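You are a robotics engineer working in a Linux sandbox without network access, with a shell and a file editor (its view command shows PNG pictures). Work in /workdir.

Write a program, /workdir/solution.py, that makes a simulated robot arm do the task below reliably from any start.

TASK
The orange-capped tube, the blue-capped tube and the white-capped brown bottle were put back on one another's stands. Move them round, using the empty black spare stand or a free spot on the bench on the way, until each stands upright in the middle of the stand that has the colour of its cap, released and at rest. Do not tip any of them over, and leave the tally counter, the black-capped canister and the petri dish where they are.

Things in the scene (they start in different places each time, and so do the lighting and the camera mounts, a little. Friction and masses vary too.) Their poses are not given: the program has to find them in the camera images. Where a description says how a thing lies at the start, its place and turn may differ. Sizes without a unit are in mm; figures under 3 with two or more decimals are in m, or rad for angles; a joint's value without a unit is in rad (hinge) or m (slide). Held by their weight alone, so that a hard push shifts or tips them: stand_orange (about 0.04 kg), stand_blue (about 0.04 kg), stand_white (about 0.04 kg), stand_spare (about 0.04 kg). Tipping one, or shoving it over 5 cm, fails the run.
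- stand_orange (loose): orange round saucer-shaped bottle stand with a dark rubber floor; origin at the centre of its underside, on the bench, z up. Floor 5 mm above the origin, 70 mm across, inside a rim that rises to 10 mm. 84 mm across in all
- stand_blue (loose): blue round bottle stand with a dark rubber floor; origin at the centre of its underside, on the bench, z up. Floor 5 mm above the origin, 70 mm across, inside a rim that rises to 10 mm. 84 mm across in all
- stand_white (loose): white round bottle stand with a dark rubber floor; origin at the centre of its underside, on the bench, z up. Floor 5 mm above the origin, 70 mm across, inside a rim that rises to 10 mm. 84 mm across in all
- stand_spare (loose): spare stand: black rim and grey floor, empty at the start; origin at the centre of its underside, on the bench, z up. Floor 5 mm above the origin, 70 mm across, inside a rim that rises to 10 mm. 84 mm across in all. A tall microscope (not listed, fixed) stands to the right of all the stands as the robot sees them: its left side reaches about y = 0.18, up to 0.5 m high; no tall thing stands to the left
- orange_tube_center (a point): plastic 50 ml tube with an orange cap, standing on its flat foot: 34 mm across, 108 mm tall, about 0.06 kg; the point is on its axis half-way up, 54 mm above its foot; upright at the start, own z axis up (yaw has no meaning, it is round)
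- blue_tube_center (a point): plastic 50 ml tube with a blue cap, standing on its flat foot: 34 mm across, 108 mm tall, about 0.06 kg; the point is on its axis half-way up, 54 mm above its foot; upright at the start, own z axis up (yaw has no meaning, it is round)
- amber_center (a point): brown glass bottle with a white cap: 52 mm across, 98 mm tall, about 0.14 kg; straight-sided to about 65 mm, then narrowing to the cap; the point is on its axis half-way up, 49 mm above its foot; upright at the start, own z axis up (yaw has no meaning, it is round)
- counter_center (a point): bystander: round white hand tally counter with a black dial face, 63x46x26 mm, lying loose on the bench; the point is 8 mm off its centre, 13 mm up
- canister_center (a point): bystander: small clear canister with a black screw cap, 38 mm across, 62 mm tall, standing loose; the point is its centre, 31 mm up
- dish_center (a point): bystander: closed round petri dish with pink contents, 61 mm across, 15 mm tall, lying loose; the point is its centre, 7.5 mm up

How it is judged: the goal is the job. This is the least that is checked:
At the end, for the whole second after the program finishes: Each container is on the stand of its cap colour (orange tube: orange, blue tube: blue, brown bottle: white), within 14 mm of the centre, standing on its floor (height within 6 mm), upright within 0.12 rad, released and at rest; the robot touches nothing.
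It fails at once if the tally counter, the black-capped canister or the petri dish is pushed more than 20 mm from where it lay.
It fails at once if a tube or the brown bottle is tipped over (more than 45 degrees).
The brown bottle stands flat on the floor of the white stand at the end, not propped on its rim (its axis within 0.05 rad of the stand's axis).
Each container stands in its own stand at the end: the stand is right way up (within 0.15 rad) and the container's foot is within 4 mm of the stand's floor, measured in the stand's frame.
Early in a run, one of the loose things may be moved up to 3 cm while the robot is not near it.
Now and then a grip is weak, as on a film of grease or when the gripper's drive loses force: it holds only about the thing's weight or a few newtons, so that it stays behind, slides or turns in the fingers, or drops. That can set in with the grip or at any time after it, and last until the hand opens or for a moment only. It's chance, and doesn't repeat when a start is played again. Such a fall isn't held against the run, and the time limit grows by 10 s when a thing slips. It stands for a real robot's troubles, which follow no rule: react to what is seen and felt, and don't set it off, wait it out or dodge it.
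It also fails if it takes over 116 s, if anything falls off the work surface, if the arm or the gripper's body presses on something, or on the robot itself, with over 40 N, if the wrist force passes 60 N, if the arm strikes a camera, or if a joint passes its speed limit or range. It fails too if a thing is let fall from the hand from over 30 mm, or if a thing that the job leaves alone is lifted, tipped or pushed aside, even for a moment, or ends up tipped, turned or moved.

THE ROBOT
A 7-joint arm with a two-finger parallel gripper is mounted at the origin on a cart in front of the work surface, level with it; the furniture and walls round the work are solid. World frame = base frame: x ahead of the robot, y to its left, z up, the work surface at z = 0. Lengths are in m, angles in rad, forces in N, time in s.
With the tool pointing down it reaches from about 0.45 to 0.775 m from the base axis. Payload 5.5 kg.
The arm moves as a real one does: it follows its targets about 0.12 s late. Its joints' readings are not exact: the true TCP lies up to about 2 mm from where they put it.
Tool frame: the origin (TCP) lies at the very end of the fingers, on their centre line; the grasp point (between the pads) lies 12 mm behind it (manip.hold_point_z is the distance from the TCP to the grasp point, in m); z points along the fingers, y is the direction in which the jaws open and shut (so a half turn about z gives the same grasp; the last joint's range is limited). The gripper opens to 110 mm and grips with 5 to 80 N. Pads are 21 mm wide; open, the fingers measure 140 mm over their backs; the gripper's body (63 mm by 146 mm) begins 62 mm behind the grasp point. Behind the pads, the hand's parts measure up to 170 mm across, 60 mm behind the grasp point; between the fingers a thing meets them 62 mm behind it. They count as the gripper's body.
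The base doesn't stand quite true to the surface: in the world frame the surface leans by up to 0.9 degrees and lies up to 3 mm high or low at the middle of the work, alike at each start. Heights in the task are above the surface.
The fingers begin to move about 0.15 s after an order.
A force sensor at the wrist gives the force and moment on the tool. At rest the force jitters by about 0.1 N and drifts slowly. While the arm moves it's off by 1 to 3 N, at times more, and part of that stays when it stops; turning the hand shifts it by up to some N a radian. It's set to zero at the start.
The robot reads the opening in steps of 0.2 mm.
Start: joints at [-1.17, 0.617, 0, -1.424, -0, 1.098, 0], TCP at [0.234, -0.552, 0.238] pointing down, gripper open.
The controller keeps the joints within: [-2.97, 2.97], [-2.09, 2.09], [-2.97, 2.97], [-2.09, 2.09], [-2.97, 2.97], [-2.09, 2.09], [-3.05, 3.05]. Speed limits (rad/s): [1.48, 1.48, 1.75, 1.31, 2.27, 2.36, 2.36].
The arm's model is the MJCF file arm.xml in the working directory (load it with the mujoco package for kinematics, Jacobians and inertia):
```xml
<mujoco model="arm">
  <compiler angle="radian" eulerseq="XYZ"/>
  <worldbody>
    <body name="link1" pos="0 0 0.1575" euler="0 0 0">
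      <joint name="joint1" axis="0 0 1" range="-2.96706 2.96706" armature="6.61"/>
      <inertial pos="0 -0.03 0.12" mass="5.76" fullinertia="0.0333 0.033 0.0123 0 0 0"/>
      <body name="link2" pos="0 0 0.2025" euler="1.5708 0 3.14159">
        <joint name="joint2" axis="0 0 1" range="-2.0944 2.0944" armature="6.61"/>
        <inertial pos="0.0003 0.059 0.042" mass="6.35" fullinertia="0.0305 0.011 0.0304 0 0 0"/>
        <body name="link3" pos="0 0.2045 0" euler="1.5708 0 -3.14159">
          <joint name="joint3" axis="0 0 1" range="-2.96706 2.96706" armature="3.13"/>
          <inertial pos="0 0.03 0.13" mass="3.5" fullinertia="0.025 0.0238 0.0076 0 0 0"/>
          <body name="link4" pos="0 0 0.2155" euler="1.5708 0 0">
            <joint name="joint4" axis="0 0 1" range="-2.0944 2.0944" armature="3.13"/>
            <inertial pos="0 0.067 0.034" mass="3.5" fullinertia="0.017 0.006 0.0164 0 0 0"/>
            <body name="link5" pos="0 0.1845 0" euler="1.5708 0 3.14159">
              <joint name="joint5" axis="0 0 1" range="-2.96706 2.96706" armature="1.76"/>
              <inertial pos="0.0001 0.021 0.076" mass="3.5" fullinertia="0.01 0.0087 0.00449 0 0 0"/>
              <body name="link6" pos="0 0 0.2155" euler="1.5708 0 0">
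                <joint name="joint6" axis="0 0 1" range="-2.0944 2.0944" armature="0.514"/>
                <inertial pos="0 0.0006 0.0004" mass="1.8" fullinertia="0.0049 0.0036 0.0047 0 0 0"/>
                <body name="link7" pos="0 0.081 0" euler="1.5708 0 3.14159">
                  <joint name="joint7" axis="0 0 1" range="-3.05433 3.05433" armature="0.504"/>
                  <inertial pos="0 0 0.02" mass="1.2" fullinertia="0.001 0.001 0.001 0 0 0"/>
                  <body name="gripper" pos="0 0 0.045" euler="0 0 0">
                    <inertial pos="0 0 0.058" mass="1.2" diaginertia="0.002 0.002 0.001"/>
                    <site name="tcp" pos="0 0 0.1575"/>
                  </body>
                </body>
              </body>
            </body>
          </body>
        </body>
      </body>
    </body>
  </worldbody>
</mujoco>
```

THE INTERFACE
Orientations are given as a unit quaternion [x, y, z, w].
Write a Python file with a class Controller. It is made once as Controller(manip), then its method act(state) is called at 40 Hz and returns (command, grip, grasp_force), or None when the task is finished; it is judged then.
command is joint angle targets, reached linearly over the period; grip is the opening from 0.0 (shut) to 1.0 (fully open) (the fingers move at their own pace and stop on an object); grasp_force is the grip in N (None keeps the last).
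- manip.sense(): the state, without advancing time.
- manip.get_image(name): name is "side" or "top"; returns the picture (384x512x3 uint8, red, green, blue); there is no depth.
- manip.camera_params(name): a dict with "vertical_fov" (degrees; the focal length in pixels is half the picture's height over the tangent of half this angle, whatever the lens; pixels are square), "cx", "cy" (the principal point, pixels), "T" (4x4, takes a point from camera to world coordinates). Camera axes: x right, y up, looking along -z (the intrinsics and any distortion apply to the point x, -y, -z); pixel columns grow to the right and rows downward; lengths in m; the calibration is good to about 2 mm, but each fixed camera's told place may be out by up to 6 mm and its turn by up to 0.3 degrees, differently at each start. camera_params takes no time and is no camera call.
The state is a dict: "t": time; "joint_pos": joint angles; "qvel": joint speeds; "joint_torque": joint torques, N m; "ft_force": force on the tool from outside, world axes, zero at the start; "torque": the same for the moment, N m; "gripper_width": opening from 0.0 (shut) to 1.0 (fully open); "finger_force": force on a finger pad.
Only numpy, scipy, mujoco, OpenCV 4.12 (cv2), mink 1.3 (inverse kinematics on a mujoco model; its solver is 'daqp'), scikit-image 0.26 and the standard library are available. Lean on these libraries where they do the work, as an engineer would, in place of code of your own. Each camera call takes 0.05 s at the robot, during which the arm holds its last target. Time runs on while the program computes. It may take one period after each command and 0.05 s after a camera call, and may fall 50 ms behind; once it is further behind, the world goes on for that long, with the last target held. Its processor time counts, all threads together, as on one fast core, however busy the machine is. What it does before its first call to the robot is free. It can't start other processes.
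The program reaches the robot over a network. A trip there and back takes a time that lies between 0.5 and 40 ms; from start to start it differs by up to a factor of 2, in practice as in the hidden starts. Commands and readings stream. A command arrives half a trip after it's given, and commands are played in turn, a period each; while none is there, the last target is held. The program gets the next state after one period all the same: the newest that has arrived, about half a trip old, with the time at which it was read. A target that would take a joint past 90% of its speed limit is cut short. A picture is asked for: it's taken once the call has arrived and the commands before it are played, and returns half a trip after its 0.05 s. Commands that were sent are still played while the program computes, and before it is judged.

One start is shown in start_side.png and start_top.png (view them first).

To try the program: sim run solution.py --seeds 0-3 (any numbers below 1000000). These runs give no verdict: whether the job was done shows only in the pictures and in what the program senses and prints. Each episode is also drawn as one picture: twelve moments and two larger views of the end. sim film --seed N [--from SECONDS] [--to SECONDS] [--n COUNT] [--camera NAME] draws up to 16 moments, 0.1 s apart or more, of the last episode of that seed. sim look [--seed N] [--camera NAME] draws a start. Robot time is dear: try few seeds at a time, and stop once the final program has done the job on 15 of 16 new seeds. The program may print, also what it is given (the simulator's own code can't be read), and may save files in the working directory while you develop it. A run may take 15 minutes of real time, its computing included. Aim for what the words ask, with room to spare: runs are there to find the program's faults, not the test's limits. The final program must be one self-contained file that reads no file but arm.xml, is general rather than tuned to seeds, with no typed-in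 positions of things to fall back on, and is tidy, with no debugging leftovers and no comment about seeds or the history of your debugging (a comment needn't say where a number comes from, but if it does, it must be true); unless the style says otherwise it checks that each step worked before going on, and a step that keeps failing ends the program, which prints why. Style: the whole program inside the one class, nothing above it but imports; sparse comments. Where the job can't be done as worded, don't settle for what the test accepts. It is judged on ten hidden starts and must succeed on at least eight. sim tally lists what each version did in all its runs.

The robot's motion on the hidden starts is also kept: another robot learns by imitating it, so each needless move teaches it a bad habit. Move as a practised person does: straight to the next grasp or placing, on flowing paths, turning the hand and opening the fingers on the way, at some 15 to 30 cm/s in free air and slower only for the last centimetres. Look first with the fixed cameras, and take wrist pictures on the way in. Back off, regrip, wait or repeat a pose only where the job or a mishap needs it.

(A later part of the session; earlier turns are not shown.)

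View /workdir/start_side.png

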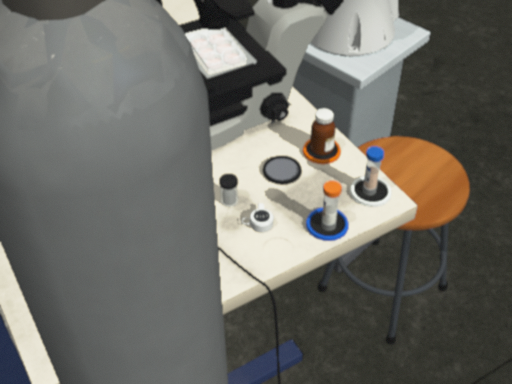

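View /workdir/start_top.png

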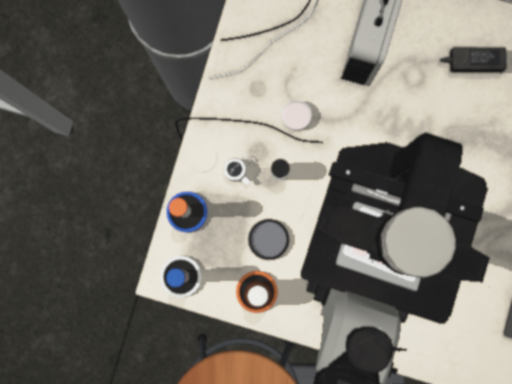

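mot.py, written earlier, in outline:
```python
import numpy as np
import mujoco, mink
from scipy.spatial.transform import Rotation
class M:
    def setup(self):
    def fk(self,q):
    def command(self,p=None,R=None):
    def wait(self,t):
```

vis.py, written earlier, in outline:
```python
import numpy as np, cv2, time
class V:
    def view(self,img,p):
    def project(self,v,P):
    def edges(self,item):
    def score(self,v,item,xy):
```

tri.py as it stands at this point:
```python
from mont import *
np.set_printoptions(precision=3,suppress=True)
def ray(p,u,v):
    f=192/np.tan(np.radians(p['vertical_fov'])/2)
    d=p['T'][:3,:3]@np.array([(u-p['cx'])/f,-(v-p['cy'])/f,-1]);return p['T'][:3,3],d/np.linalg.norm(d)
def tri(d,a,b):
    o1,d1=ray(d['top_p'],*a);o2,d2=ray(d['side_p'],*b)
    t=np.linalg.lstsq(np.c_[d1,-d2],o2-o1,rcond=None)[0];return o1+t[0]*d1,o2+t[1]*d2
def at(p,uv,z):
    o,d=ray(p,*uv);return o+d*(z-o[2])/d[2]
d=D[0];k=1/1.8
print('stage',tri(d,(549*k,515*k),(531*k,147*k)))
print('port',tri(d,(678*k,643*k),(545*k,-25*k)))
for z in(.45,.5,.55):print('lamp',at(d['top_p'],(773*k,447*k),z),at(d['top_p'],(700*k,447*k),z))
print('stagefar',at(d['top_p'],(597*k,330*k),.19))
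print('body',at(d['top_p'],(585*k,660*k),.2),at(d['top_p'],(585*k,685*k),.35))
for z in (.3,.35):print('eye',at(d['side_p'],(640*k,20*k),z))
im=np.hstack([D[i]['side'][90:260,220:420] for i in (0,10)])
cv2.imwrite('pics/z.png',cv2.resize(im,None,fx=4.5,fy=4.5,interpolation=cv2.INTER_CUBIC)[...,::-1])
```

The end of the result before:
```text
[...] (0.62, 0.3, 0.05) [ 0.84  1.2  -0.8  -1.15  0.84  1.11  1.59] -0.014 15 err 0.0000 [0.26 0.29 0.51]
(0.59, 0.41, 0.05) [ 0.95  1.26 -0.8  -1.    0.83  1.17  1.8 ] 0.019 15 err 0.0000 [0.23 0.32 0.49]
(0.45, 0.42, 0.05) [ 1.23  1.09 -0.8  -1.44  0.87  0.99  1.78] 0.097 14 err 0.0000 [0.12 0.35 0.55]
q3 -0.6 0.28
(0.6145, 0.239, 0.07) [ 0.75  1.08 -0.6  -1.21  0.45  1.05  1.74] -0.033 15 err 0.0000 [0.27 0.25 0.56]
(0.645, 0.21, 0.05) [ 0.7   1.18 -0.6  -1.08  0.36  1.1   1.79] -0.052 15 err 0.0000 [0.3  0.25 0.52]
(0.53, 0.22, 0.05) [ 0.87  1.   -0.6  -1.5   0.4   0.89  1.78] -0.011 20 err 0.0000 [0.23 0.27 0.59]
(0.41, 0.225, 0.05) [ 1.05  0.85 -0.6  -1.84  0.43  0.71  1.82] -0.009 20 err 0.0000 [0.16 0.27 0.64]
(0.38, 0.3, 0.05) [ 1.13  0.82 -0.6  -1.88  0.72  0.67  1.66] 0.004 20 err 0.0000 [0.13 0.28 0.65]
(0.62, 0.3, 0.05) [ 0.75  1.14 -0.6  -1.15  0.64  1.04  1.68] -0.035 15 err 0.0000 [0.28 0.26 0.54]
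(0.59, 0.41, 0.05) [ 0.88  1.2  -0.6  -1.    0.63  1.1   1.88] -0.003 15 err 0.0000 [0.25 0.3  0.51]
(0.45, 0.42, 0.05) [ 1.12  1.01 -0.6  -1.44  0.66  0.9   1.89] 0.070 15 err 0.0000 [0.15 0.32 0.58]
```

```bash
cd /workdir; cat > probe_main.py <<'E'
import pickle
class Controller(V,M):
    def __init__(s,m):
        s.m=m;s.setup();s.g=s.run();s.log=[];s.pics=[];s.n=0
    def act(s,st):
        s.st=st;s.posture.set_target(np.array([0,0,-.7*min(1,st['t']/4),0,0,0,0]));c=next(s.g,None)
        s.log.append((st,c))
        if c is None or len(s.log)%80==0: pickle.dump(s.log,open('data/probe_log.pkl','wb'))
        return c
    def snap(s,tag):
        d={'tag':tag,'st':s.st}
        for n in('top','side'): d[n]=s.m.get_image(n);d[n+'_p']=s.m.camera_params(n)
        pickle.dump(d,open('data/p%02d.pkl'%s.n,'wb'));s.n+=1;return d
    def run(s):
        s.config.update(s.st['joint_pos']);s.p,s.R=s.fk(s.st['joint_pos']);s.opening=.11;s.force=20
        d=s.snap('start');t=s.view(d['top'],d['top_p']);sd=s.view(d['side'],d['side_p'])
        a=s.find(t,('stand','blue'),(.55,.38),.2)[0];off=(s.find(sd,('stand','blue'),a,.04)[0]-a)/2
        P={c:s.find(t,('cap',c),(.55,.38),.2)[0]+off for c in('blue','white')};print(P)
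        R=np.array([[0,1,0],[1,0,0],[0,0,-1.]])
        s.opening=.08
        yield from s.move([(.27,-.35,.55),(.40,0,.57),(.40,.3,.55),(*P['blue'],.3),(*P['blue'],.2)],R)
        for z in(.2,.135):
            if z<.2:yield from s.move([(*P['blue'],z)])
            yield from s.wait(.3);s.snap('z%g'%z)
        for c,zs in(('blue',(.085,.065)),('white',(.05,))):
            if c=='white':
                s.opening=.09
                yield from s.move([(*P['blue'],.2),(*P[c],.2),(*P[c],.135)],Rotation.from_rotvec([-.22,0,0]).as_matrix()@R);yield from s.wait(.3);s.snap('w')
            for z in zs:
                yield from s.move([(*P[c],z)])
                yield from s.wait(.2);o=s.opening;s.snap('pre');s.opening=0
                yield from s.wait(1.);print(c,z,s.st['t'],s.st['gripper_width']*110,s.st['finger_force'],s.st['ft_force'])
                yield from s.move([(*P[c],z+.025)]);yield from s.wait(.3);s.snap(c+str(z))
                yield from s.move([(*P[c],z+.004)]);yield from s.wait(.2);f0=s.st['ft_force'][2]
                for i in range(40):
                    yield s.command(s.p-[0,0,.0003],s.R)
                    if s.st['ft_force'][2]>f0+4:break
                s.opening=o
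                yield from s.wait(.7)
        yield from s.move([(*P[c],.2)])
        yield from s.wait(.3);s.snap('end')
E
(sed '/^if __name__/,$d' vis.py; cat mot.py probe_main.py) > probe.py; sim run probe.py --seeds 0
cat > pv.py <<'E'
import pickle,glob,cv2,numpy as np
from mot import *
from vis import V
import matplotlib
E
python - <<'E'
import pickle,glob,cv2,numpy as np
from mot import *
from vis import V
m=M();m.setup();o=V();ims=[]
for f in sorted(glob.glob('data/p[0-9]*.pkl'))[1:]:
    d=pickle.load(open(f,'rb'));p,R=m.fk(d['st']['joint_pos']);v=o.view(d['side'],d['side_p'])
    u=o.project(v,p).astype(int);x0,y0=u[0]-55,u[1]-70
    im=cv2.resize(d['side'][y0:y0+110,x0:x0+110],None,fx=5,fy=5,interpolation=cv2.INTER_CUBIC)
    for s in(-1,1):
        q=(o.project(v,p+s*R[:,1]*d['st']['gripper_width']*.055)-[x0,y0]+.5)*5;cv2.circle(im,tuple(q.astype(int)),3,(255,0,0),-1)
    cv2.putText(im,d['tag'],(5,20),0,.7,(0,255,0));ims.append(im)
while len(ims)%3:ims.append(ims[0]*0)
cv2.imwrite('pics/z.png',np.vstack([np.hstack(ims[i:i+3]) for i in range(0,9,3)])[...,::-1])
E
```

View /workdir/pics/z.png

```text
seed 0: ran (27.52 s, 0.1 s of it while the program computed)
  peaks (forces smoothed over 0.04 s; joint_speed as a share of its limit): {'wrist_N': 42.4, 'joint_speed': 0.65}
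  printed:
    {'blue': array([0.6165, 0.354 ]), 'white': array([0.6145, 0.239 ])}
    blue 0.085 9.4833 32.98606334841629 19.96357523290726 [ 1.97125323 -0.68140531 -0.12214456]
    blue 0.065 14.4583 31.9268778280543 19.96770285742464 [ 1.64759368 -0.68255534  0.163344  ]
    white 0.05 21.6583 50.99221719457014 19.996078344645724 [ 1.74030364 -0.77993366 -0.71633956]
seed 0 drawn, picture: /workdir/pics/film_17_0.png
1 run
```

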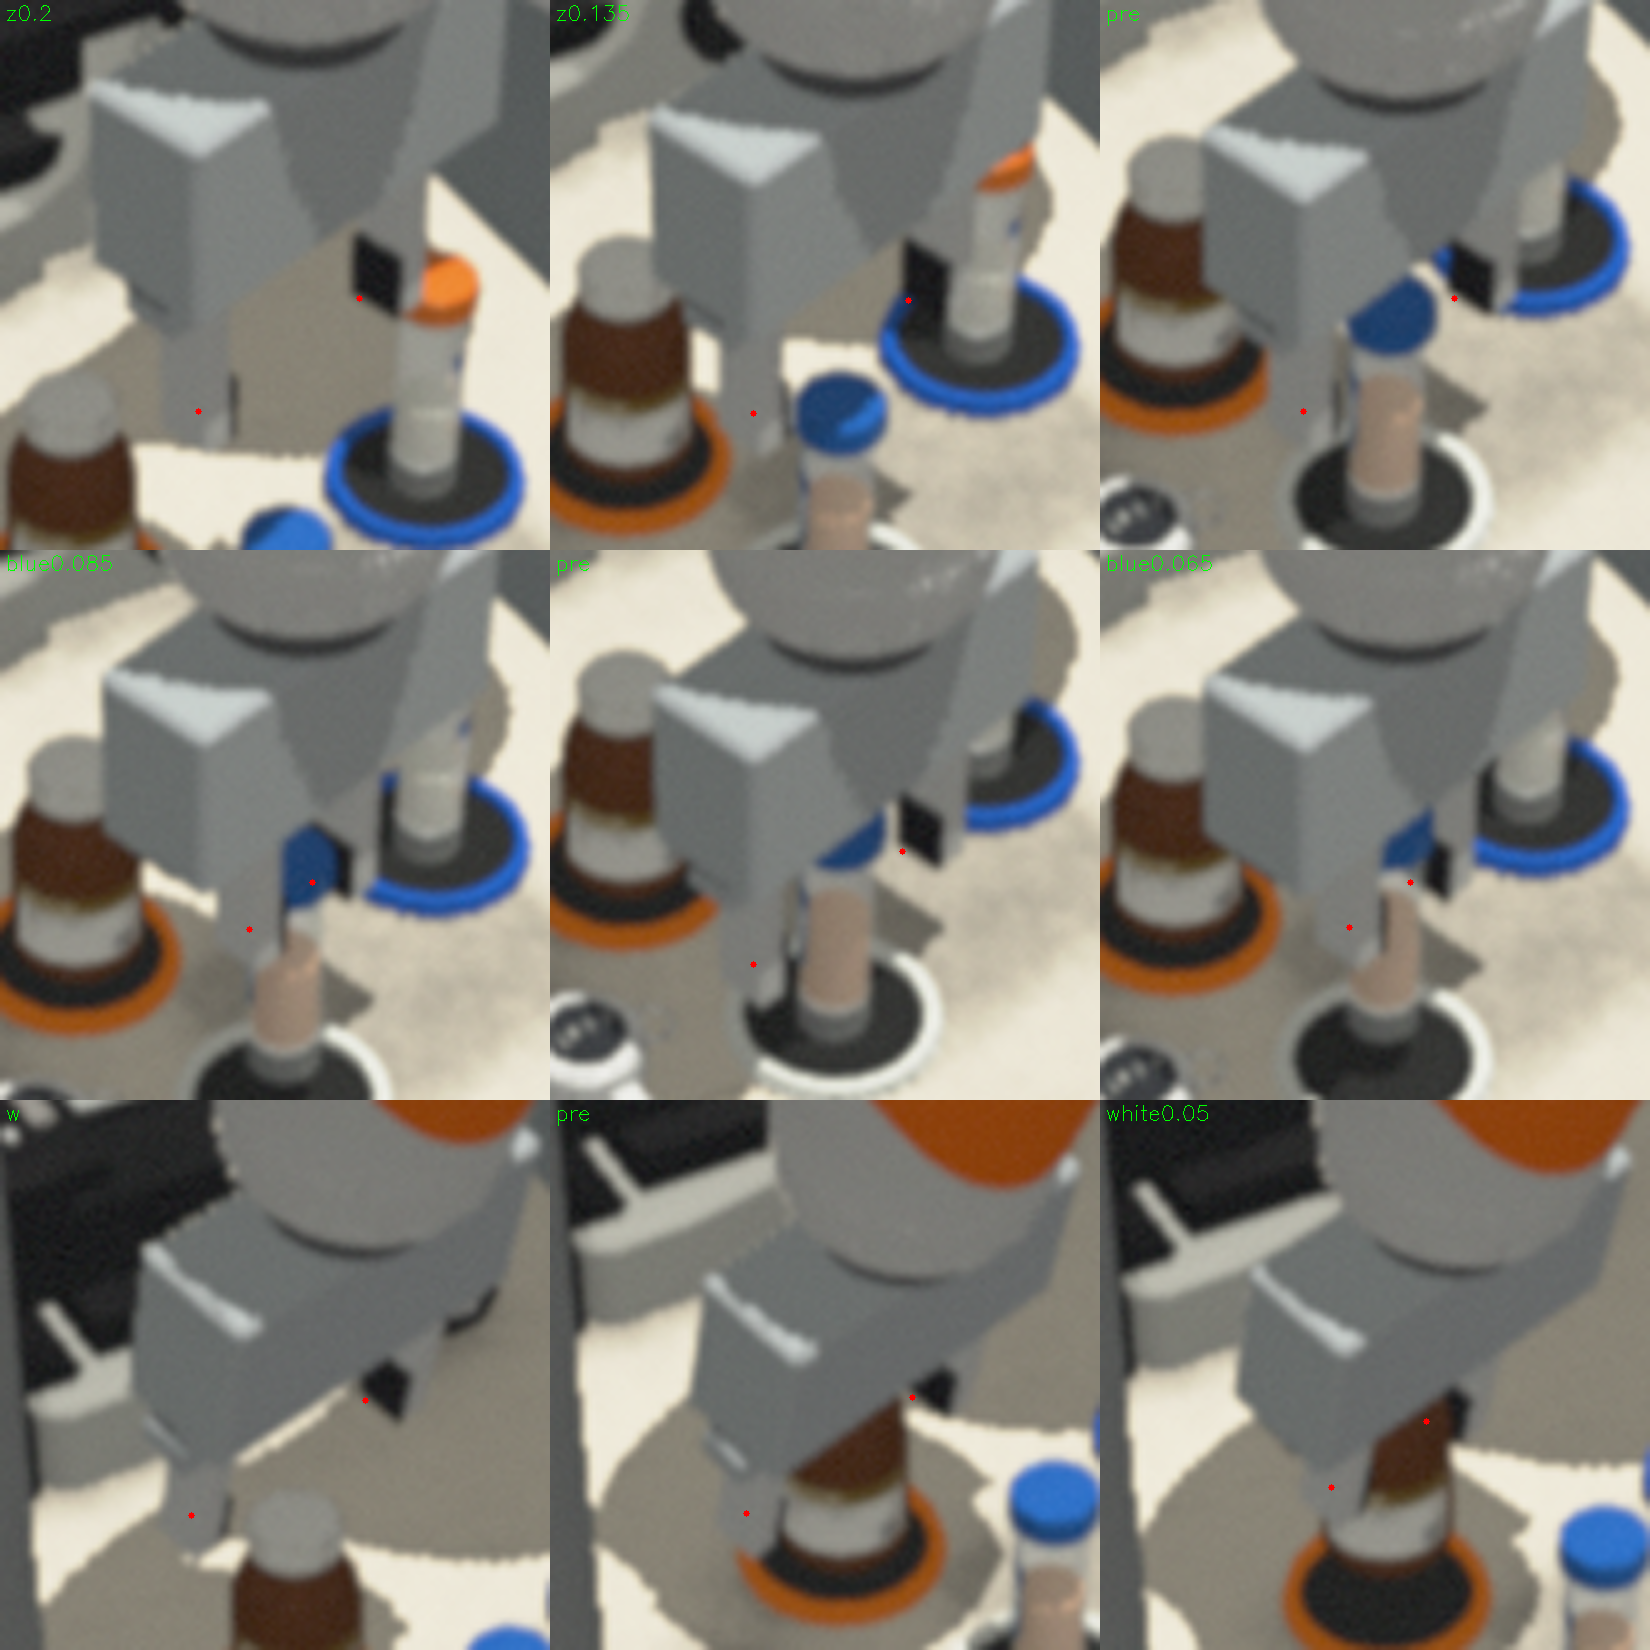

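```bash
cd /workdir; python - <<'E'
import pickle,numpy as np
from mot import *
np.set_printoptions(precision=2,suppress=True,linewidth=160)
m=M();m.setup();L=pickle.load(open('data/probe_log.pkl','rb'))
for i,(st,c) in enumerate(L):
    t=st['t']
    if c and(8.4<t<12.9 or 21.5<t<25.3 and i%2==0):
        print('%.3f'%t,m.fk(st['joint_pos'])[0]*1e3,'%.1f'%(m.fk(c[0])[0][2]*1e3),'%.0f %.1f %.1f'%(c[1]*110,st['gripper_width']*110,st['finger_force']),st['ft_force'],st['torque'])
E
```

```text
8.508 [616.5  353.99  85.  ] 85.0 0 80.0 0.0 [ 1.76 -0.57  0.05] [-0.03 -0.06  0.01]
8.533 [616.5 354.   85. ] 85.0 0 80.0 0.0 [ 1.73 -0.56  0.23] [-0.03 -0.06  0.01]
8.558 [616.5 354.   85. ] 85.0 0 80.0 0.0 [ 1.93 -0.62  0.24] [-0.02 -0.06  0.  ]
8.583 [616.5 354.   85. ] 85.0 0 80.0 0.0 [ 1.8  -0.49  0.11] [-0.02 -0.05  0.01]
8.608 [616.5 354.   85. ] 85.0 0 80.0 0.0 [ 1.7  -0.77  0.21] [-0.02 -0.05 -0.  ]
8.633 [616.5 354.   85. ] 85.0 0 80.0 0.0 [ 1.84 -0.72 -0.05] [-0.03 -0.05 -0.  ]
8.658 [616.5  353.99  85.  ] 85.0 0 80.0 0.0 [ 1.72 -0.71 -0.04] [-0.03 -0.06  0.  ]
8.683 [616.5 354.   85. ] 85.0 0 78.4 0.0 [ 1.71 -0.67  0.06] [-0.02 -0.05 -0.  ]
8.708 [616.5 354.   85. ] 85.0 0 73.2 0.0 [ 1.86 -0.83  0.11] [-0.03 -0.06  0.  ]
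8.733 [616.5 354.   85. ] 85.0 0 65.8 0.0 [ 1.94 -0.71  0.19] [-0.03 -0.06  0.01]
8.758 [616.5 354.   85. ] 85.0 0 57.2 0.0 [ 1.82 -0.58  0.19] [-0.03 -0.06  0.  ]
8.783 [616.5 354.   85. ] 85.0 0 47.8 0.0 [ 1.86 -0.59  0.03] [-0.02 -0.06  0.01]
8.808 [616.5 354.   85. ] 85.0 0 38.0 0.7 [ 2.03 -0.71  0.78] [-0.02  0.07 -0.  ]
8.833 [616.5  354.01  85.  ] 85.0 0 33.1 20.0 [ 1.06 -0.96 -0.27] [-0.04 -0.01 -0.  ]
8.858 [616.5  354.    84.99] 85.0 0 33.0 20.0 [ 1.79 -0.8  -0.43] [-0.03 -0.08 -0.  ]
8.883 [616.5  353.99  84.99] 85.0 0 33.0 20.0 [ 1.87 -0.73 -0.31] [-0.02 -0.09 -0.  ]
8.908 [616.5  354.    84.99] 85.0 0 33.0 20.0 [ 1.85 -0.84 -0.09] [-0.02 -0.08  0.  ]
8.933 [616.5  354.    84.99] 85.0 0 33.0 20.0 [ 1.7  -0.7  -0.28] [-0.03 -0.09  0.  ]
8.958 [616.5  354.    84.99] 85.0 0 33.0 20.0 [ 2.1  -0.69 -0.1 ] [-0.02 -0.08  0.  ]
8.983 [616.5  353.99  84.99] 85.0 0 33.0 20.0 [ 1.76 -0.78 -0.04] [-0.03 -0.09  0.01]
9.008 [616.5  354.    84.99] 85.0 0 33.0 20.0 [ 1.88 -0.63 -0.19] [-0.02 -0.09  0.01]
9.033 [616.5  354.    84.99] 85.0 0 33.0 20.0 [ 1.98 -0.67 -0.04] [-0.02 -0.09  0.  ]
9.058 [616.5  354.    84.99] 85.0 0 33.0 20.0 [ 1.87 -0.59 -0.18] [-0.02 -0.09 -0.  ]
9.083 [616.5  354.    84.99] 85.0 0 33.0 20.0 [ 1.74 -0.63 -0.13] [-0.02 -0.09  0.01]
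9.108 [616.5  354.    84.99] 85.0 0 33.0 20.0 [ 1.81 -0.77 -0.12] [-0.03 -0.09 -0.01]
9.133 [616.5  354.    84.99] 85.0 0 33.0 20.0 [ 1.86 -0.62 -0.13] [-0.02 -0.09  0.  ]
9.158 [616.5  354.    84.99] 85.0 0 33.0 20.0 [ 1.98 -0.63 -0.14] [-0.03 -0.09 -0.  ]
9.183 [616.51 353.99  84.99] 85.0 0 33.0 20.0 [ 1.75 -0.71 -0.08] [-0.03 -0.09 -0.  ]
9.208 [616.5  353.99  84.99] 85.0 0 33.0 20.0 [ 1.74 -0.82 -0.19] [-0.02 -0.09  0.  ]
9.233 [616.5  354.    84.99] 85.0 0 33.0 20.0 [ 1.82 -0.7  -0.17] [-0.03 -0.09  0.01]
9.258 [616.51 354.    84.99] 85.0 0 33.0 20.0 [ 1.74 -0.74 -0.15] [-0.02 -0.09  0.  ]
9.283 [616.51 353.99  84.99] 85.0 0 33.0 20.0 [ 1.93 -0.68 -0.14] [-0.03 -0.09  0.  ]
9.308 [616.5  354.    84.99] 85.0 0 33.0 20.0 [ 1.91 -0.86 -0.08] [-0.03 -0.08  0.  ]
9.333 [616.5  354.    84.99] 85.0 0 33.0 20.0 [ 1.89 -0.6  -0.18] [-0.02 -0.09 -0.  ]
9.358 [616.5  354.    84.99] 85.0 0 33.0 20.0 [ 1.79 -0.58 -0.24] [-0.02 -0.08  0.  ]
9.383 [616.51 353.99  84.99] 85.0 0 33.0 20.0 [ 2.03 -0.51 -0.28] [-0.02 -0.09  0.  ]
9.408 [616.5  353.99  84.99] 85.0 0 33.0 20.0 [ 1.82 -0.62 -0.12] [-0.03 -0.09  0.01]
9.433 [616.51 353.99  84.99] 85.0 0 33.0 20.0 [ 2.02 -0.85 -0.15] [-0.03 -0.09  0.  ]
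9.458 [616.5  354.    84.99] 85.0 0 33.0 20.0 [ 1.93 -0.66 -0.15] [-0.02 -0.09  0.  ]
9.483 [616.5  353.99  84.99] 85.0 0 33.0 20.0 [ 1.97 -0.68 -0.12] [-0.02 -0.09  0.01]
9.508 [616.5  354.    84.98] 85.2 0 33.0 20.0 [ 1.94 -0.61 -0.24] [-0.01 -0.08  0.01]
9.533 [616.5  353.99  84.99] 85.6 0 33.0 20.0 [ 2.02 -0.77 -0.29] [-0.02 -0.09  0.  ]
9.558 [616.5  354.    84.99] 86.1 0 33.0 20.0 [ 2.02 -0.5  -0.05] [-0.02 -0.08  0.01]
9.583 [616.5 354.   85. ] 86.9 0 33.0 20.0 [ 1.89 -0.74 -0.18] [-0.03 -0.09  0.  ]
9.608 [616.49 353.99  85.01] 87.8 0 33.0 20.0 [ 2.12 -0.78 -0.38] [-0.02 -0.09  0.01]
9.633 [616.46 353.99  85.08] 89.0 0 33.0 20.0 [ 2.03 -0.7  -0.74] [-0.02 -0.06  0.  ]
9.658 [616.45 353.98  85.24] 90.3 0 33.0 20.0 [ 2.01 -1.06 -0.82] [-0.02 -0.06  0.  ]
9.683 [616.45 353.97  85.53] 91.8 0 33.0 20.0 [ 2.06 -0.86 -0.92] [-0.03 -0.06  0.  ]
9.708 [616.44 353.96  85.98] 93.5 0 33.0 20.0 [ 1.72 -0.74 -1.35] [-0.03 -0.06 -0.  ]
9.733 [616.43 353.96  86.59] 95.4 0 33.0 20.0 [ 1.82 -0.75 -1.31] [-0.03 -0.06 -0.01]
9.758 [616.42 353.95  87.37] 97.5 0 33.0 20.0 [ 2.09 -0.83 -1.14] [-0.03 -0.06  0.  ]
9.783 [616.43 353.94  88.34] 99.6 0 33.0 20.0 [ 1.8  -0.64 -1.35] [-0.03 -0.06 -0.  ]
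9.808 [616.43 353.94  89.5 ] 101.5 0 33.0 20.0 [ 1.68 -0.89 -1.36] [-0.03 -0.07  0.  ]
9.833 [616.43 353.94  90.84] 103.2 0 33.0 20.0 [ 1.84 -0.54 -1.04] [-0.03 -0.06 -0.  ]
9.858 [616.43 353.93  92.37] 104.7 0 33.0 20.0 [ 1.31 -0.93 -1.38] [-0.03 -0.06  0.  ]
9.883 [616.43 353.94  94.07] 106.0 0 33.0 20.0 [ 1.51 -0.99 -1.28] [-0.02 -0.06  0.  ]
9.908 [616.44 353.96  95.89] 107.2 0 33.0 20.0 [ 1.44 -0.18 -1.35] [-0.02 -0.07 -0.  ]
9.933 [616.46 353.98  97.75] 108.1 0 33.0 20.0 [ 1.21 -0.12 -0.94] [-0.02 -0.06  0.  ]
9.958 [616.48 353.99  99.56] 108.9 0 33.0 20.0 [ 1.26 -0.52 -0.79] [-0.03 -0.06  0.01]
9.983 [616.51 354.   101.3 ] 109.4 0 33.0 20.0 [ 0.96  0.01 -0.58] [-0.03 -0.06  0.01]
10.008 [616.52 354.02 102.91] 109.8 0 33.0 20.0 [ 1.37 -0.05 -0.82] [-0.03 -0.06  0.  ]
10.033 [616.53 354.02 104.36] 110.0 0 33.0 20.0 [ 2.14  0.35 -0.73] [-0.02 -0.06  0.  ]
10.058 [616.54 354.02 105.64] 110.0 0 33.0 20.0 [2.12 0.24 0.15] [-0.02 -0.07  0.  ]
10.083 [616.55 354.03 106.74] 110.0 0 33.0 20.0 [ 2.1  -0.23  0.04] [-0.02 -0.06  0.  ]
10.108 [616.55 354.02 107.66] 110.0 0 33.0 20.0 [ 1.99 -0.8   0.04] [-0.02 -0.06  0.  ]
10.133 [616.56 354.03 108.4 ] 110.0 0 33.0 20.0 [ 2.19 -0.49 -0.5 ] [-0.02 -0.07 -0.  ]
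10.158 [616.56 354.03 108.95] 110.0 0 33.0 20.0 [ 1.8  -0.14 -0.16] [-0.02 -0.06  0.  ]
10.183 [616.56 354.03 109.34] 110.0 0 33.0 20.0 [ 1.9  -0.38 -0.22] [-0.02 -0.07  0.01]
10.208 [616.55 354.02 109.59] 110.0 0 33.0 20.0 [ 1.71 -0.47 -0.38] [-0.02 -0.06 -0.  ]
10.233 [616.54 354.01 109.74] 110.0 0 33.0 20.0 [ 1.63 -0.53 -0.34] [-0.03 -0.07  0.01]
10.258 [616.53 354.01 109.83] 110.0 0 33.0 20.0 [ 1.59 -0.55 -0.53] [-0.02 -0.07  0.01]
10.283 [616.51 354.01 109.89] 110.0 0 33.0 20.0 [ 2.01 -0.57 -0.53] [-0.03 -0.06  0.  ]
10.308 [616.51 354.01 109.93] 110.0 0 33.0 20.0 [ 1.88 -0.89 -0.75] [-0.03 -0.06  0.01]
10.333 [616.5  354.01 109.94] 110.0 0 33.0 20.0 [ 1.97 -0.66 -0.7 ] [-0.03 -0.06  0.  ]
10.358 [616.5  354.   109.95] 110.0 0 33.0 20.0 [ 1.96 -0.87 -0.56] [-0.03 -0.07  0.  ]
10.383 [616.49 354.   109.96] 110.0 0 33.0 20.0 [ 1.76 -0.72 -0.57] [-0.03 -0.07  0.  ]
10.567 [616.49 353.99 109.97] 109.8 0 33.0 20.0 [ 1.79 -0.86 -0.63] [-0.02 -0.06  0.  ]
10.592 [616.49 353.99 109.97] 109.5 0 33.0 20.0 [ 2.07 -0.6  -0.49] [-0.03 -0.06  0.01]
10.617 [616.49 353.99 109.97] 109.0 0 33.0 20.0 [ 1.85 -0.66 -0.47] [-0.03 -0.07  0.  ]
10.642 [616.48 353.99 109.97] 108.3 0 33.0 20.0 [ 1.74 -0.81 -0.66] [-0.02 -0.07  0.01]
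10.667 [616.5  354.   109.95] 107.4 0 33.0 20.0 [ 2.04 -0.69 -0.3 ] [-0.02 -0.06  0.  ]
10.692 [616.52 354.01 109.89] 106.4 0 33.0 20.0 [ 2.03 -0.71  0.03] [-0.02 -0.07  0.  ]
10.717 [616.51 354.03 109.73] 105.1 0 33.0 20.0 [ 1.93 -0.78  0.24] [-0.02 -0.06  0.  ]
10.742 [616.52 354.03 109.47] 103.8 0 33.0 20.0 [ 2.04 -1.1   0.19] [-0.02 -0.06  0.  ]
10.767 [616.52 354.03 109.05] 102.2 0 33.0 20.0 [ 1.48 -0.84  0.37] [-0.02 -0.06  0.  ]
10.792 [616.53 354.04 108.49] 100.5 0 33.0 20.0 [ 1.11 -1.29  0.23] [-0.03 -0.06  0.  ]
10.817 [616.53 354.05 107.77] 98.5 0 33.0 20.0 [ 1.6  -1.24  0.04] [-0.02 -0.06  0.  ]
10.842 [616.53 354.06 106.88] 96.8 0 33.0 20.0 [ 1.75 -1.09 -0.32] [-0.02 -0.06  0.  ]
10.867 [616.53 354.06 105.83] 95.2 0 33.0 20.0 [ 1.39 -1.13  0.08] [-0.02 -0.06  0.  ]
10.892 [616.55 354.05 104.6 ] 93.9 0 33.0 20.0 [ 2.26 -1.12  0.31] [-0.02 -0.07  0.  ]
10.917 [616.55 354.04 103.2 ] 92.6 0 33.0 20.0 [ 2.55 -1.13  0.05] [-0.02 -0.06 -0.  ]
10.942 [616.55 354.03 101.65] 91.6 0 33.0 20.0 [ 2.26 -1.17 -0.44] [-0.03 -0.07 -0.  ]
10.967 [616.54 354.03 100.04] 90.7 0 33.0 20.0 [ 2.08 -0.43 -0.66] [-0.03 -0.07  0.  ]
10.992 [616.51 354.02  98.42] 90.0 0 33.0 20.0 [ 1.67 -0.76 -0.98] [-0.02 -0.07 -0.  ]
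11.017 [616.49 354.01  96.88] 89.5 0 33.0 20.0 [ 2.19 -1.04 -0.69] [-0.03 -0.06  0.  ]
11.042 [616.47 354.    95.42] 89.2 0 33.0 20.0 [ 2.18 -1.02 -0.81] [-0.02 -0.06  0.  ]
11.067 [616.46 353.99  94.11] 89.0 0 33.0 20.0 [ 2.3  -0.63 -1.42] [-0.02 -0.06  0.  ]
11.092 [616.45 353.98  92.94] 89.0 0 33.0 20.0 [ 2.01 -1.29 -1.25] [-0.02 -0.06  0.  ]
11.117 [616.43 353.98  91.93] 89.0 0 33.0 20.0 [ 1.36 -1.21 -1.33] [-0.03 -0.06  0.  ]
11.142 [616.43 353.97  91.08] 89.0 0 33.0 20.0 [ 1.16 -0.81 -0.95] [-0.03 -0.06  0.  ]
11.167 [616.42 353.97  90.41] 89.0 0 33.0 20.0 [ 1.15 -0.42 -1.3 ] [-0.03 -0.07  0.01]
11.192 [616.42 353.97  89.91] 89.0 0 33.0 20.0 [ 1.41 -0.42 -1.31] [-0.02 -0.06 -0.  ]
11.217 [616.42 353.97  89.55] 89.0 0 33.0 20.0 [ 1.38 -0.32 -1.62] [-0.03 -0.06  0.  ]
11.242 [616.43 353.96  89.33] 89.0 0 33.0 20.0 [ 1.85 -0.53 -1.04] [-0.03 -0.06 -0.  ]
11.267 [616.44 353.97  89.18] 89.0 0 33.0 20.0 [ 1.72 -0.65 -0.67] [-0.02 -0.06  0.01]
11.292 [616.45 353.97  89.1 ] 89.0 0 33.0 20.0 [ 1.64 -0.79 -0.83] [-0.02 -0.06  0.  ]
11.317 [616.46 353.98  89.05] 88.7 0 33.0 20.0 [ 1.54 -0.85 -0.69] [-0.03 -0.07  0.  ]
11.342 [616.47 353.98  89.02] 88.4 0 33.0 20.0 [ 1.78 -0.54 -0.75] [-0.02 -0.05  0.  ]
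11.367 [616.48 353.98  89.  ] 88.1 0 33.0 20.0 [ 1.58 -0.69 -0.5 ] [-0.02 -0.06  0.  ]
11.392 [616.48 353.98  88.99] 87.8 0 33.0 20.0 [ 1.71 -0.79 -0.37] [-0.03 -0.06  0.  ]
11.417 [616.48 353.99  88.96] 87.5 0 33.0 20.0 [ 1.67 -1.03 -0.46] [-0.02 -0.06  0.  ]
11.442 [616.5  354.    88.87] 87.2 0 33.0 20.0 [ 1.76 -0.93 -0.6 ] [-0.02 -0.06 -0.  ]
11.467 [616.5  354.    88.71] 86.9 0 33.0 20.0 [ 1.65 -0.75 -0.68] [-0.02 -0.06 -0.  ]
11.492 [616.5  354.    88.51] 86.6 0 33.0 20.0 [ 1.66 -0.59 -0.74] [-0.03 -0.06 -0.  ]
11.517 [616.5  354.    88.27] 86.3 0 33.0 20.0 [ 1.72 -0.74 -0.63] [-0.02 -0.06  0.  ]
11.542 [616.5  354.01  88.  ] 86.0 0 33.0 20.0 [ 1.8  -0.92 -0.83] [-0.02 -0.06  0.  ]
11.567 [616.49 354.    87.72] 85.7 0 33.0 20.0 [ 1.69 -0.53 -0.44] [-0.02 -0.06  0.  ]
11.592 [616.5  354.    87.44] 85.4 0 33.0 20.0 [ 1.69 -0.5  -0.24] [-0.02 -0.06  0.  ]
11.617 [616.49 353.99  87.14] 85.1 0 33.0 20.0 [ 1.54 -0.82 -0.48] [-0.02 -0.06 -0.  ]
11.642 [616.49 353.99  86.85] 84.8 0 33.0 20.0 [ 1.67 -0.97  0.13] [-0.02 -0.06 -0.  ]
11.667 [616.49 353.99  86.55] 84.5 0 33.0 20.0 [ 1.69 -1.02 -0.22] [-0.02 -0.06 -0.  ]
11.692 [616.48 354.    86.25] 84.2 0 33.0 20.0 [ 1.6  -0.98 -0.08] [-0.02 -0.06 -0.  ]
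11.717 [616.49 353.99  85.95] 83.9 0 33.0 20.0 [ 1.72 -0.91 -0.37] [-0.02 -0.06 -0.  ]
11.742 [616.49 354.    85.65] 83.6 0 33.0 20.0 [ 2.06 -1.16 -0.51] [-0.02 -0.07  0.  ]
11.767 [616.49 354.    85.36] 83.3 0 33.0 20.0 [ 1.79 -1.01 -0.4 ] [-0.02 -0.06 -0.01]
11.792 [616.48 354.    85.06] 83.0 0 33.0 20.0 [ 1.9  -0.79 -0.72] [-0.01 -0.07 -0.  ]
11.817 [616.49 354.    84.78] 83.0 80 33.0 19.9 [ 0.48 -1.17  7.29] [-0.09  0.18 -0.01]
11.842 [616.53 354.04  84.63] 83.0 80 33.0 19.9 [-0.63 -1.   14.13] [-0.12  0.46 -0.01]
11.867 [616.6  354.11  84.55] 83.0 80 33.0 19.9 [-1.84 -1.07 19.21] [-0.17  0.73 -0.02]
11.892 [616.65 354.18  84.47] 83.0 80 33.1 19.9 [-2.14 -1.3  23.86] [-0.22  0.97 -0.03]
11.917 [616.69 354.24  84.41] 83.0 80 33.1 19.9 [-3.   -1.16 27.91] [-0.27  1.19 -0.02]
11.942 [616.74 354.29  84.38] 83.0 80 33.1 19.9 [-3.56 -0.9  29.76] [-0.3   1.31 -0.02]
11.967 [616.76 354.32  84.37] 83.0 80 33.1 19.9 [-4.04 -1.08 30.75] [-0.31  1.39 -0.03]
11.992 [616.78 354.35  84.35] 83.0 80 33.1 19.9 [-4.08 -1.12 31.49] [-0.33  1.44 -0.03]
12.017 [616.85 354.36  84.25] 83.0 80 34.7 0.0 [ 2.43 -0.21 -0.05] [ 0.03 -0.09  0.  ]
12.042 [616.72 354.21  83.72] 83.0 80 39.9 0.0 [ 1.37 -1.06 -0.51] [-0.04 -0.03  0.  ]
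12.067 [616.61 354.1   83.38] 83.0 80 47.2 0.0 [ 1.97 -1.04 -0.79] [-0.04 -0.05 -0.  ]
12.092 [616.54 354.05  83.18] 83.0 80 55.8 0.0 [ 2.15 -0.62 -0.23] [-0.03 -0.05 -0.  ]
12.117 [616.51 354.01  83.09] 83.0 80 64.9 0.0 [ 2.05 -0.68 -0.14] [-0.03 -0.06 -0.  ]
12.142 [616.5  354.    83.04] 83.0 80 71.1 0.0 [ 1.93 -0.65 -0.17] [-0.03 -0.06  0.  ]
12.167 [616.5  353.99  83.02] 83.0 80 74.7 0.0 [ 1.85 -0.67 -0.03] [-0.02 -0.06 -0.  ]
12.192 [616.5  353.99  83.01] 83.0 80 76.9 0.0 [ 1.91 -0.63 -0.02] [-0.02 -0.06  0.  ]
12.217 [616.5 354.   83. ] 83.0 80 78.2 0.0 [ 1.73 -0.48  0.04] [-0.03 -0.06  0.  ]
12.242 [616.5  354.    83.01] 83.0 80 79.0 0.0 [ 1.93 -0.61 -0.09] [-0.02 -0.06  0.  ]
12.267 [616.5 354.   83. ] 83.0 80 79.3 0.0 [ 1.81 -0.96  0.08] [-0.02 -0.06  0.  ]
12.292 [616.5 354.   83. ] 83.0 80 79.6 0.0 [ 1.8  -0.65  0.1 ] [-0.02 -0.06  0.01]
12.317 [616.5 354.   83. ] 83.0 80 79.7 0.0 [ 1.96 -0.65 -0.09] [-0.02 -0.06  0.  ]
12.342 [616.5 354.   83. ] 83.0 80 79.9 0.0 [ 2.   -0.72 -0.04] [-0.02 -0.06  0.  ]
12.367 [616.5 354.   83. ] 83.0 80 79.9 0.0 [ 2.09 -0.67  0.06] [-0.02 -0.06 -0.  ]
12.392 [616.5 354.   83. ] 83.0 80 79.9 0.0 [ 2.08 -0.61  0.09] [-0.02 -0.06  0.01]
12.417 [616.5 354.   83. ] 83.0 80 80.0 0.0 [ 1.84 -0.64 -0.17] [-0.02 -0.06  0.  ]
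12.442 [616.5 354.   83. ] 83.0 80 80.0 0.0 [ 1.81 -0.38  0.06] [-0.02 -0.06  0.  ]
12.467 [616.5 354.   83. ] 83.0 80 80.0 0.0 [ 1.91 -0.49  0.12] [-0.02 -0.06  0.  ]
12.492 [616.51 354.    83.  ] 83.0 80 80.0 0.0 [ 1.94 -0.57  0.26] [-0.03 -0.06 -0.  ]
12.517 [616.5 354.   83. ] 83.0 80 80.0 0.0 [ 2.03 -0.65 -0.18] [-0.02 -0.06  0.  ]
12.542 [616.5 354.   83. ] 82.9 80 80.0 0.0 [ 1.9  -0.73 -0.04] [-0.02 -0.06  0.01]
12.567 [616.5 354.   83. ] 82.6 80 80.0 0.0 [ 1.93 -0.56 -0.1 ] [-0.03 -0.07  0.  ]
12.592 [616.5 354.   83. ] 82.1 80 80.0 0.0 [ 1.75 -0.54 -0.04] [-0.03 -0.06 -0.01]
12.617 [616.5 354.   83. ] 81.5 80 80.0 0.0 [ 2.   -0.67  0.16] [-0.03 -0.06  0.  ]
12.642 [616.5  354.    82.98] 80.8 80 80.0 0.0 [ 1.89 -0.62  0.4 ] [-0.03 -0.06  0.  ]
12.667 [616.51 354.01  82.93] 79.9 80 80.0 0.0 [ 1.59 -0.8   0.33] [-0.02 -0.06  0.  ]
12.692 [616.51 354.04  82.79] 78.8 80 80.0 0.0 [ 1.74 -0.75  0.42] [-0.02 -0.05 -0.  ]
12.717 [616.52 354.03  82.56] 77.6 80 80.0 0.0 [ 1.69 -0.73  0.28] [-0.03 -0.06 -0.  ]
12.742 [616.54 354.02  82.21] 76.3 80 80.0 0.0 [ 1.84 -0.85  0.84] [-0.02 -0.06  0.  ]
12.767 [616.55 354.03  81.74] 74.8 80 80.0 0.0 [ 1.64 -0.75  0.78] [-0.02 -0.06 -0.01]
12.792 [616.55 354.03  81.12] 73.2 80 80.0 0.0 [ 1.62 -0.25  0.61] [-0.02 -0.06  0.01]
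12.817 [616.56 354.02  80.35] 71.7 80 80.0 0.0 [ 1.63 -0.83  0.34] [-0.02 -0.06  0.  ]
12.842 [616.56 354.03  79.45] 70.4 80 80.0 0.0 [ 1.48 -0.59  0.89] [-0.03 -0.06 -0.01]
12.867 [616.56 354.04  78.39] 69.2 80 80.0 0.0 [ 1.6  -0.75  0.63] [-0.02 -0.06  0.  ]
12.892 [616.56 354.03  77.19] 68.1 80 80.0 0.0 [ 1.51 -0.88  0.5 ] [-0.02 -0.06  0.  ]
21.508 [614.49 239.    50.  ] 50.0 0 51.0 20.0 [ 1.66 -0.74 -0.69] [ 0.28 -0.03  0.01]
21.558 [614.49 239.    50.  ] 50.0 0 51.0 20.0 [ 1.79 -0.8  -0.54] [ 0.29 -0.03  0.01]
21.608 [614.49 239.    50.  ] 50.0 0 51.0 20.0 [ 1.67 -0.81 -0.78] [ 0.28 -0.03  0.01]
21.658 [614.48 239.    50.  ] 50.0 0 51.0 20.0 [ 1.74 -0.78 -0.72] [ 0.29 -0.03  0.02]
21.708 [614.49 239.    50.  ] 50.6 0 51.0 20.0 [ 1.77 -0.81 -0.78] [ 0.28 -0.03  0.01]
21.758 [614.49 239.    50.  ] 51.9 0 51.0 20.0 [ 1.7  -0.77 -0.66] [ 0.29 -0.03  0.01]
21.808 [614.47 239.    50.07] 54.0 0 51.0 20.0 [ 1.95 -0.76 -2.58] [ 0.36 -0.08  0.02]
21.858 [614.42 239.    50.51] 56.8 0 51.0 20.0 [ 2.18 -1.07 -2.52] [ 0.37 -0.07  0.03]
21.908 [614.39 239.    51.56] 60.4 0 51.0 20.0 [ 1.98 -0.89 -2.2 ] [ 0.37 -0.06  0.02]
21.958 [614.38 239.    53.33] 64.6 0 51.0 20.0 [ 2.23 -0.13 -2.78] [ 0.37 -0.07  0.02]
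22.008 [614.38 239.    55.83] 68.2 0 51.0 20.0 [ 2.   -0.29 -2.67] [ 0.38 -0.07  0.02]
22.058 [614.39 238.98  59.05] 71.0 0 51.0 20.0 [ 1.82 -0.97 -2.44] [ 0.37 -0.07  0.02]
22.108 [614.43 238.99  62.72] 73.1 0 51.0 20.0 [ 2.21 -1.22 -1.86] [ 0.36 -0.06  0.02]
22.158 [614.48 239.    66.27] 74.4 0 51.0 20.0 [ 1.32 -0.33 -2.31] [ 0.35 -0.07  0.02]
22.208 [614.52 239.02  69.32] 75.0 0 51.0 20.0 [ 2.1  -0.95 -2.04] [ 0.36 -0.07  0.02]
22.258 [614.53 239.02  71.7 ] 75.0 0 51.0 20.0 [ 1.58 -0.87 -1.16] [ 0.35 -0.07  0.02]
22.308 [614.54 239.03  73.37] 75.0 0 51.0 20.0 [ 2.06 -0.6  -1.43] [ 0.35 -0.06  0.02]
22.358 [614.54 239.03  74.3 ] 75.0 0 51.0 20.0 [ 1.76 -0.38 -1.68] [ 0.35 -0.07  0.02]
22.408 [614.52 239.02  74.71] 75.0 0 51.0 20.0 [ 1.98 -0.72 -2.03] [ 0.36 -0.07  0.02]
22.458 [614.5  239.01  74.86] 75.0 0 51.0 20.0 [ 1.91 -0.52 -2.24] [ 0.36 -0.07  0.02]
22.508 [614.48 239.    74.91] 75.0 0 51.0 20.0 [ 1.89 -0.56 -2.08] [ 0.37 -0.07  0.03]
22.558 [614.48 239.01  74.94] 75.0 0 51.0 20.0 [ 1.98 -0.91 -2.17] [ 0.37 -0.07  0.02]
22.767 [614.46 239.    74.95] 74.5 0 51.0 20.0 [ 1.9  -0.79 -2.15] [ 0.36 -0.08  0.02]
22.817 [614.46 239.    74.94] 73.3 0 51.0 20.0 [ 2.07 -0.52 -2.45] [ 0.36 -0.06  0.02]
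22.867 [614.5  239.01  74.86] 71.4 0 51.0 20.0 [ 2.4  -0.43 -1.84] [ 0.36 -0.07  0.02]
22.917 [614.51 239.02  74.43] 68.8 0 51.0 20.0 [ 1.84 -0.7  -1.33] [ 0.35 -0.07  0.02]
22.967 [614.52 239.01  73.46] 65.5 0 51.0 20.0 [ 1.21 -0.89 -1.82] [ 0.35 -0.07  0.03]
23.017 [614.54 239.01  71.84] 61.8 0 51.0 20.0 [ 1.25 -0.35 -1.26] [ 0.35 -0.07  0.03]
23.067 [614.54 239.01  69.55] 58.9 0 51.0 20.0 [ 1.06 -0.87 -0.49] [ 0.35 -0.07  0.01]
23.117 [614.55 239.    66.62] 56.6 0 51.0 20.0 [ 1.63 -0.38 -1.66] [ 0.35 -0.07  0.02]
23.167 [614.51 239.    63.39] 55.0 0 51.0 20.0 [ 1.17 -0.38 -2.33] [ 0.37 -0.07  0.02]
23.217 [614.45 239.    60.4 ] 54.2 0 51.0 20.0 [ 1.68 -0.63 -2.53] [ 0.37 -0.06  0.02]
23.267 [614.42 238.98  57.91] 54.0 0 51.0 20.0 [ 1.57 -0.94 -2.55] [ 0.37 -0.07  0.02]
23.317 [614.4  238.98  56.06] 54.0 0 51.0 20.0 [ 1.86 -0.7  -2.89] [ 0.37 -0.07  0.03]
23.367 [614.39 238.97  54.89] 54.0 0 51.0 20.0 [ 2.11 -0.53 -2.4 ] [ 0.37 -0.07  0.03]
23.417 [614.4  238.97  54.3 ] 54.0 0 51.0 20.0 [ 1.76 -0.63 -2.44] [ 0.37 -0.07  0.02]
23.467 [614.42 238.98  54.08] 54.0 0 51.0 20.0 [ 1.82 -1.01 -2.31] [ 0.36 -0.07  0.02]
23.517 [614.45 238.97  53.99] 53.4 0 51.0 20.0 [ 1.73 -0.45 -2.18] [ 0.36 -0.08  0.02]
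23.567 [614.45 238.97  53.97] 52.8 0 51.0 20.0 [ 2.05 -0.79 -2.1 ] [ 0.36 -0.07  0.02]
23.617 [614.47 239.01  53.83] 52.2 0 51.0 20.0 [ 1.88 -0.74 -1.91] [ 0.36 -0.07  0.02]
23.667 [614.48 239.02  53.47] 51.6 0 51.0 20.0 [ 1.28 -0.75 -2.16] [ 0.35 -0.07  0.02]
23.717 [614.48 239.    52.97] 51.0 0 51.0 20.0 [ 1.56 -0.66 -1.71] [ 0.36 -0.07  0.03]
23.767 [614.47 239.    52.41] 50.4 0 51.0 20.0 [ 1.77 -0.53 -1.82] [ 0.36 -0.07  0.02]
23.817 [614.47 239.    51.82] 49.8 0 51.0 20.0 [ 2.18 -0.9  -2.19] [ 0.36 -0.07  0.02]
23.867 [614.46 239.    51.22] 49.2 0 51.0 20.0 [ 1.75 -0.65 -2.11] [ 0.36 -0.07  0.02]
23.917 [614.46 238.99  50.63] 48.6 0 51.0 20.0 [ 1.99 -1.14 -2.31] [ 0.36 -0.07  0.02]
23.967 [614.46 239.    50.02] 48.0 0 51.0 20.0 [ 2.06 -0.88 -2.16] [ 0.36 -0.07  0.02]
24.017 [614.51 238.99  49.75] 48.0 90 51.0 20.0 [-4.1  -0.68 19.95] [-0.73  1.1  -0.26]
24.067 [614.56 238.99  49.6 ] 48.0 90 51.0 20.1 [-8.12 -1.08 33.33] [-1.44  1.92 -0.44]
24.117 [614.6  239.02  49.51] 48.0 90 51.0 20.0 [-10.03  -1.35  38.65] [-1.74  2.49 -0.56]
24.167 [614.61 239.02  49.46] 48.0 90 51.0 20.0 [-11.08  -1.7   41.78] [-1.94  2.6  -0.6 ]
24.217 [614.71 239.08  48.74] 48.0 90 57.8 0.0 [ 1.47 -0.74 -0.72] [ 0.3  -0.02  0.01]
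24.267 [614.55 239.03  48.19] 48.0 90 73.8 0.0 [ 1.95 -0.73 -1.03] [ 0.3  -0.07  0.01]
24.317 [614.5  239.01  48.04] 48.0 90 84.3 0.0 [ 1.84 -0.75 -0.91] [ 0.3  -0.06  0.02]
24.367 [614.5  239.    48.01] 48.0 90 88.1 0.0 [ 1.84 -0.61 -0.8 ] [ 0.3  -0.07  0.02]
24.417 [614.5 239.   48. ] 48.0 90 89.3 0.0 [ 1.88 -0.76 -0.77] [ 0.29 -0.07  0.02]
24.467 [614.5 239.   48. ] 48.0 90 89.7 0.0 [ 1.91 -0.84 -0.74] [ 0.29 -0.07  0.02]
24.517 [614.49 239.01  48.  ] 48.0 90 89.9 0.0 [ 1.83 -0.85 -0.69] [ 0.3  -0.07  0.02]
24.567 [614.5 239.   48. ] 48.0 90 90.0 0.0 [ 1.95 -0.81 -0.86] [ 0.29 -0.07  0.02]
24.617 [614.5 239.   48. ] 48.0 90 90.0 0.0 [ 1.9  -0.63 -0.82] [ 0.3  -0.07  0.02]
24.667 [614.5 239.   48. ] 48.0 90 90.0 0.0 [ 1.84 -0.8  -0.87] [ 0.3  -0.07  0.02]
24.717 [614.5 239.   48. ] 48.4 90 90.0 0.0 [ 1.84 -0.89 -0.93] [ 0.3  -0.08  0.02]
24.767 [614.5 239.   48. ] 50.2 90 90.0 0.0 [ 1.89 -0.93 -0.82] [ 0.3  -0.06  0.02]
24.817 [614.49 239.    48.04] 53.4 90 90.0 0.0 [ 1.72 -0.85 -1.23] [ 0.3  -0.07  0.02]
24.867 [614.45 238.99  48.5 ] 58.1 90 90.0 0.0 [ 1.83 -0.82 -1.9 ] [ 0.31 -0.06  0.02]
24.917 [614.39 239.    49.93] 64.3 90 90.0 0.0 [ 1.96 -0.69 -2.2 ] [ 0.32 -0.06  0.02]
24.967 [614.36 239.01  52.62] 71.9 90 90.0 0.0 [ 1.21 -0.46 -2.09] [ 0.32 -0.06  0.02]
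25.017 [614.36 238.97  56.69] 81.0 90 90.0 0.0 [ 1.48 -1.44 -2.44] [ 0.31 -0.07  0.02]
25.067 [614.36 238.97  62.19] 91.5 90 90.0 0.0 [ 2.55 -0.69 -2.5 ] [ 0.32 -0.07  0.02]
25.117 [614.38 238.99  69.13] 103.5 90 90.0 0.0 [ 1.44 -1.17 -2.91] [ 0.32 -0.07  0.01]
25.167 [614.39 239.01  77.51] 116.9 90 90.0 0.0 [ 1.83 -1.48 -2.06] [ 0.32 -0.07  0.02]
25.217 [614.42 239.03  87.35] 131.1 90 90.0 0.0 [ 2.89 -2.12 -1.12] [ 0.32 -0.07  0.02]
25.267 [614.46 239.    98.63] 144.5 90 90.0 0.0 [ 2.   -2.64 -1.99] [ 0.31 -0.07  0.02]
```

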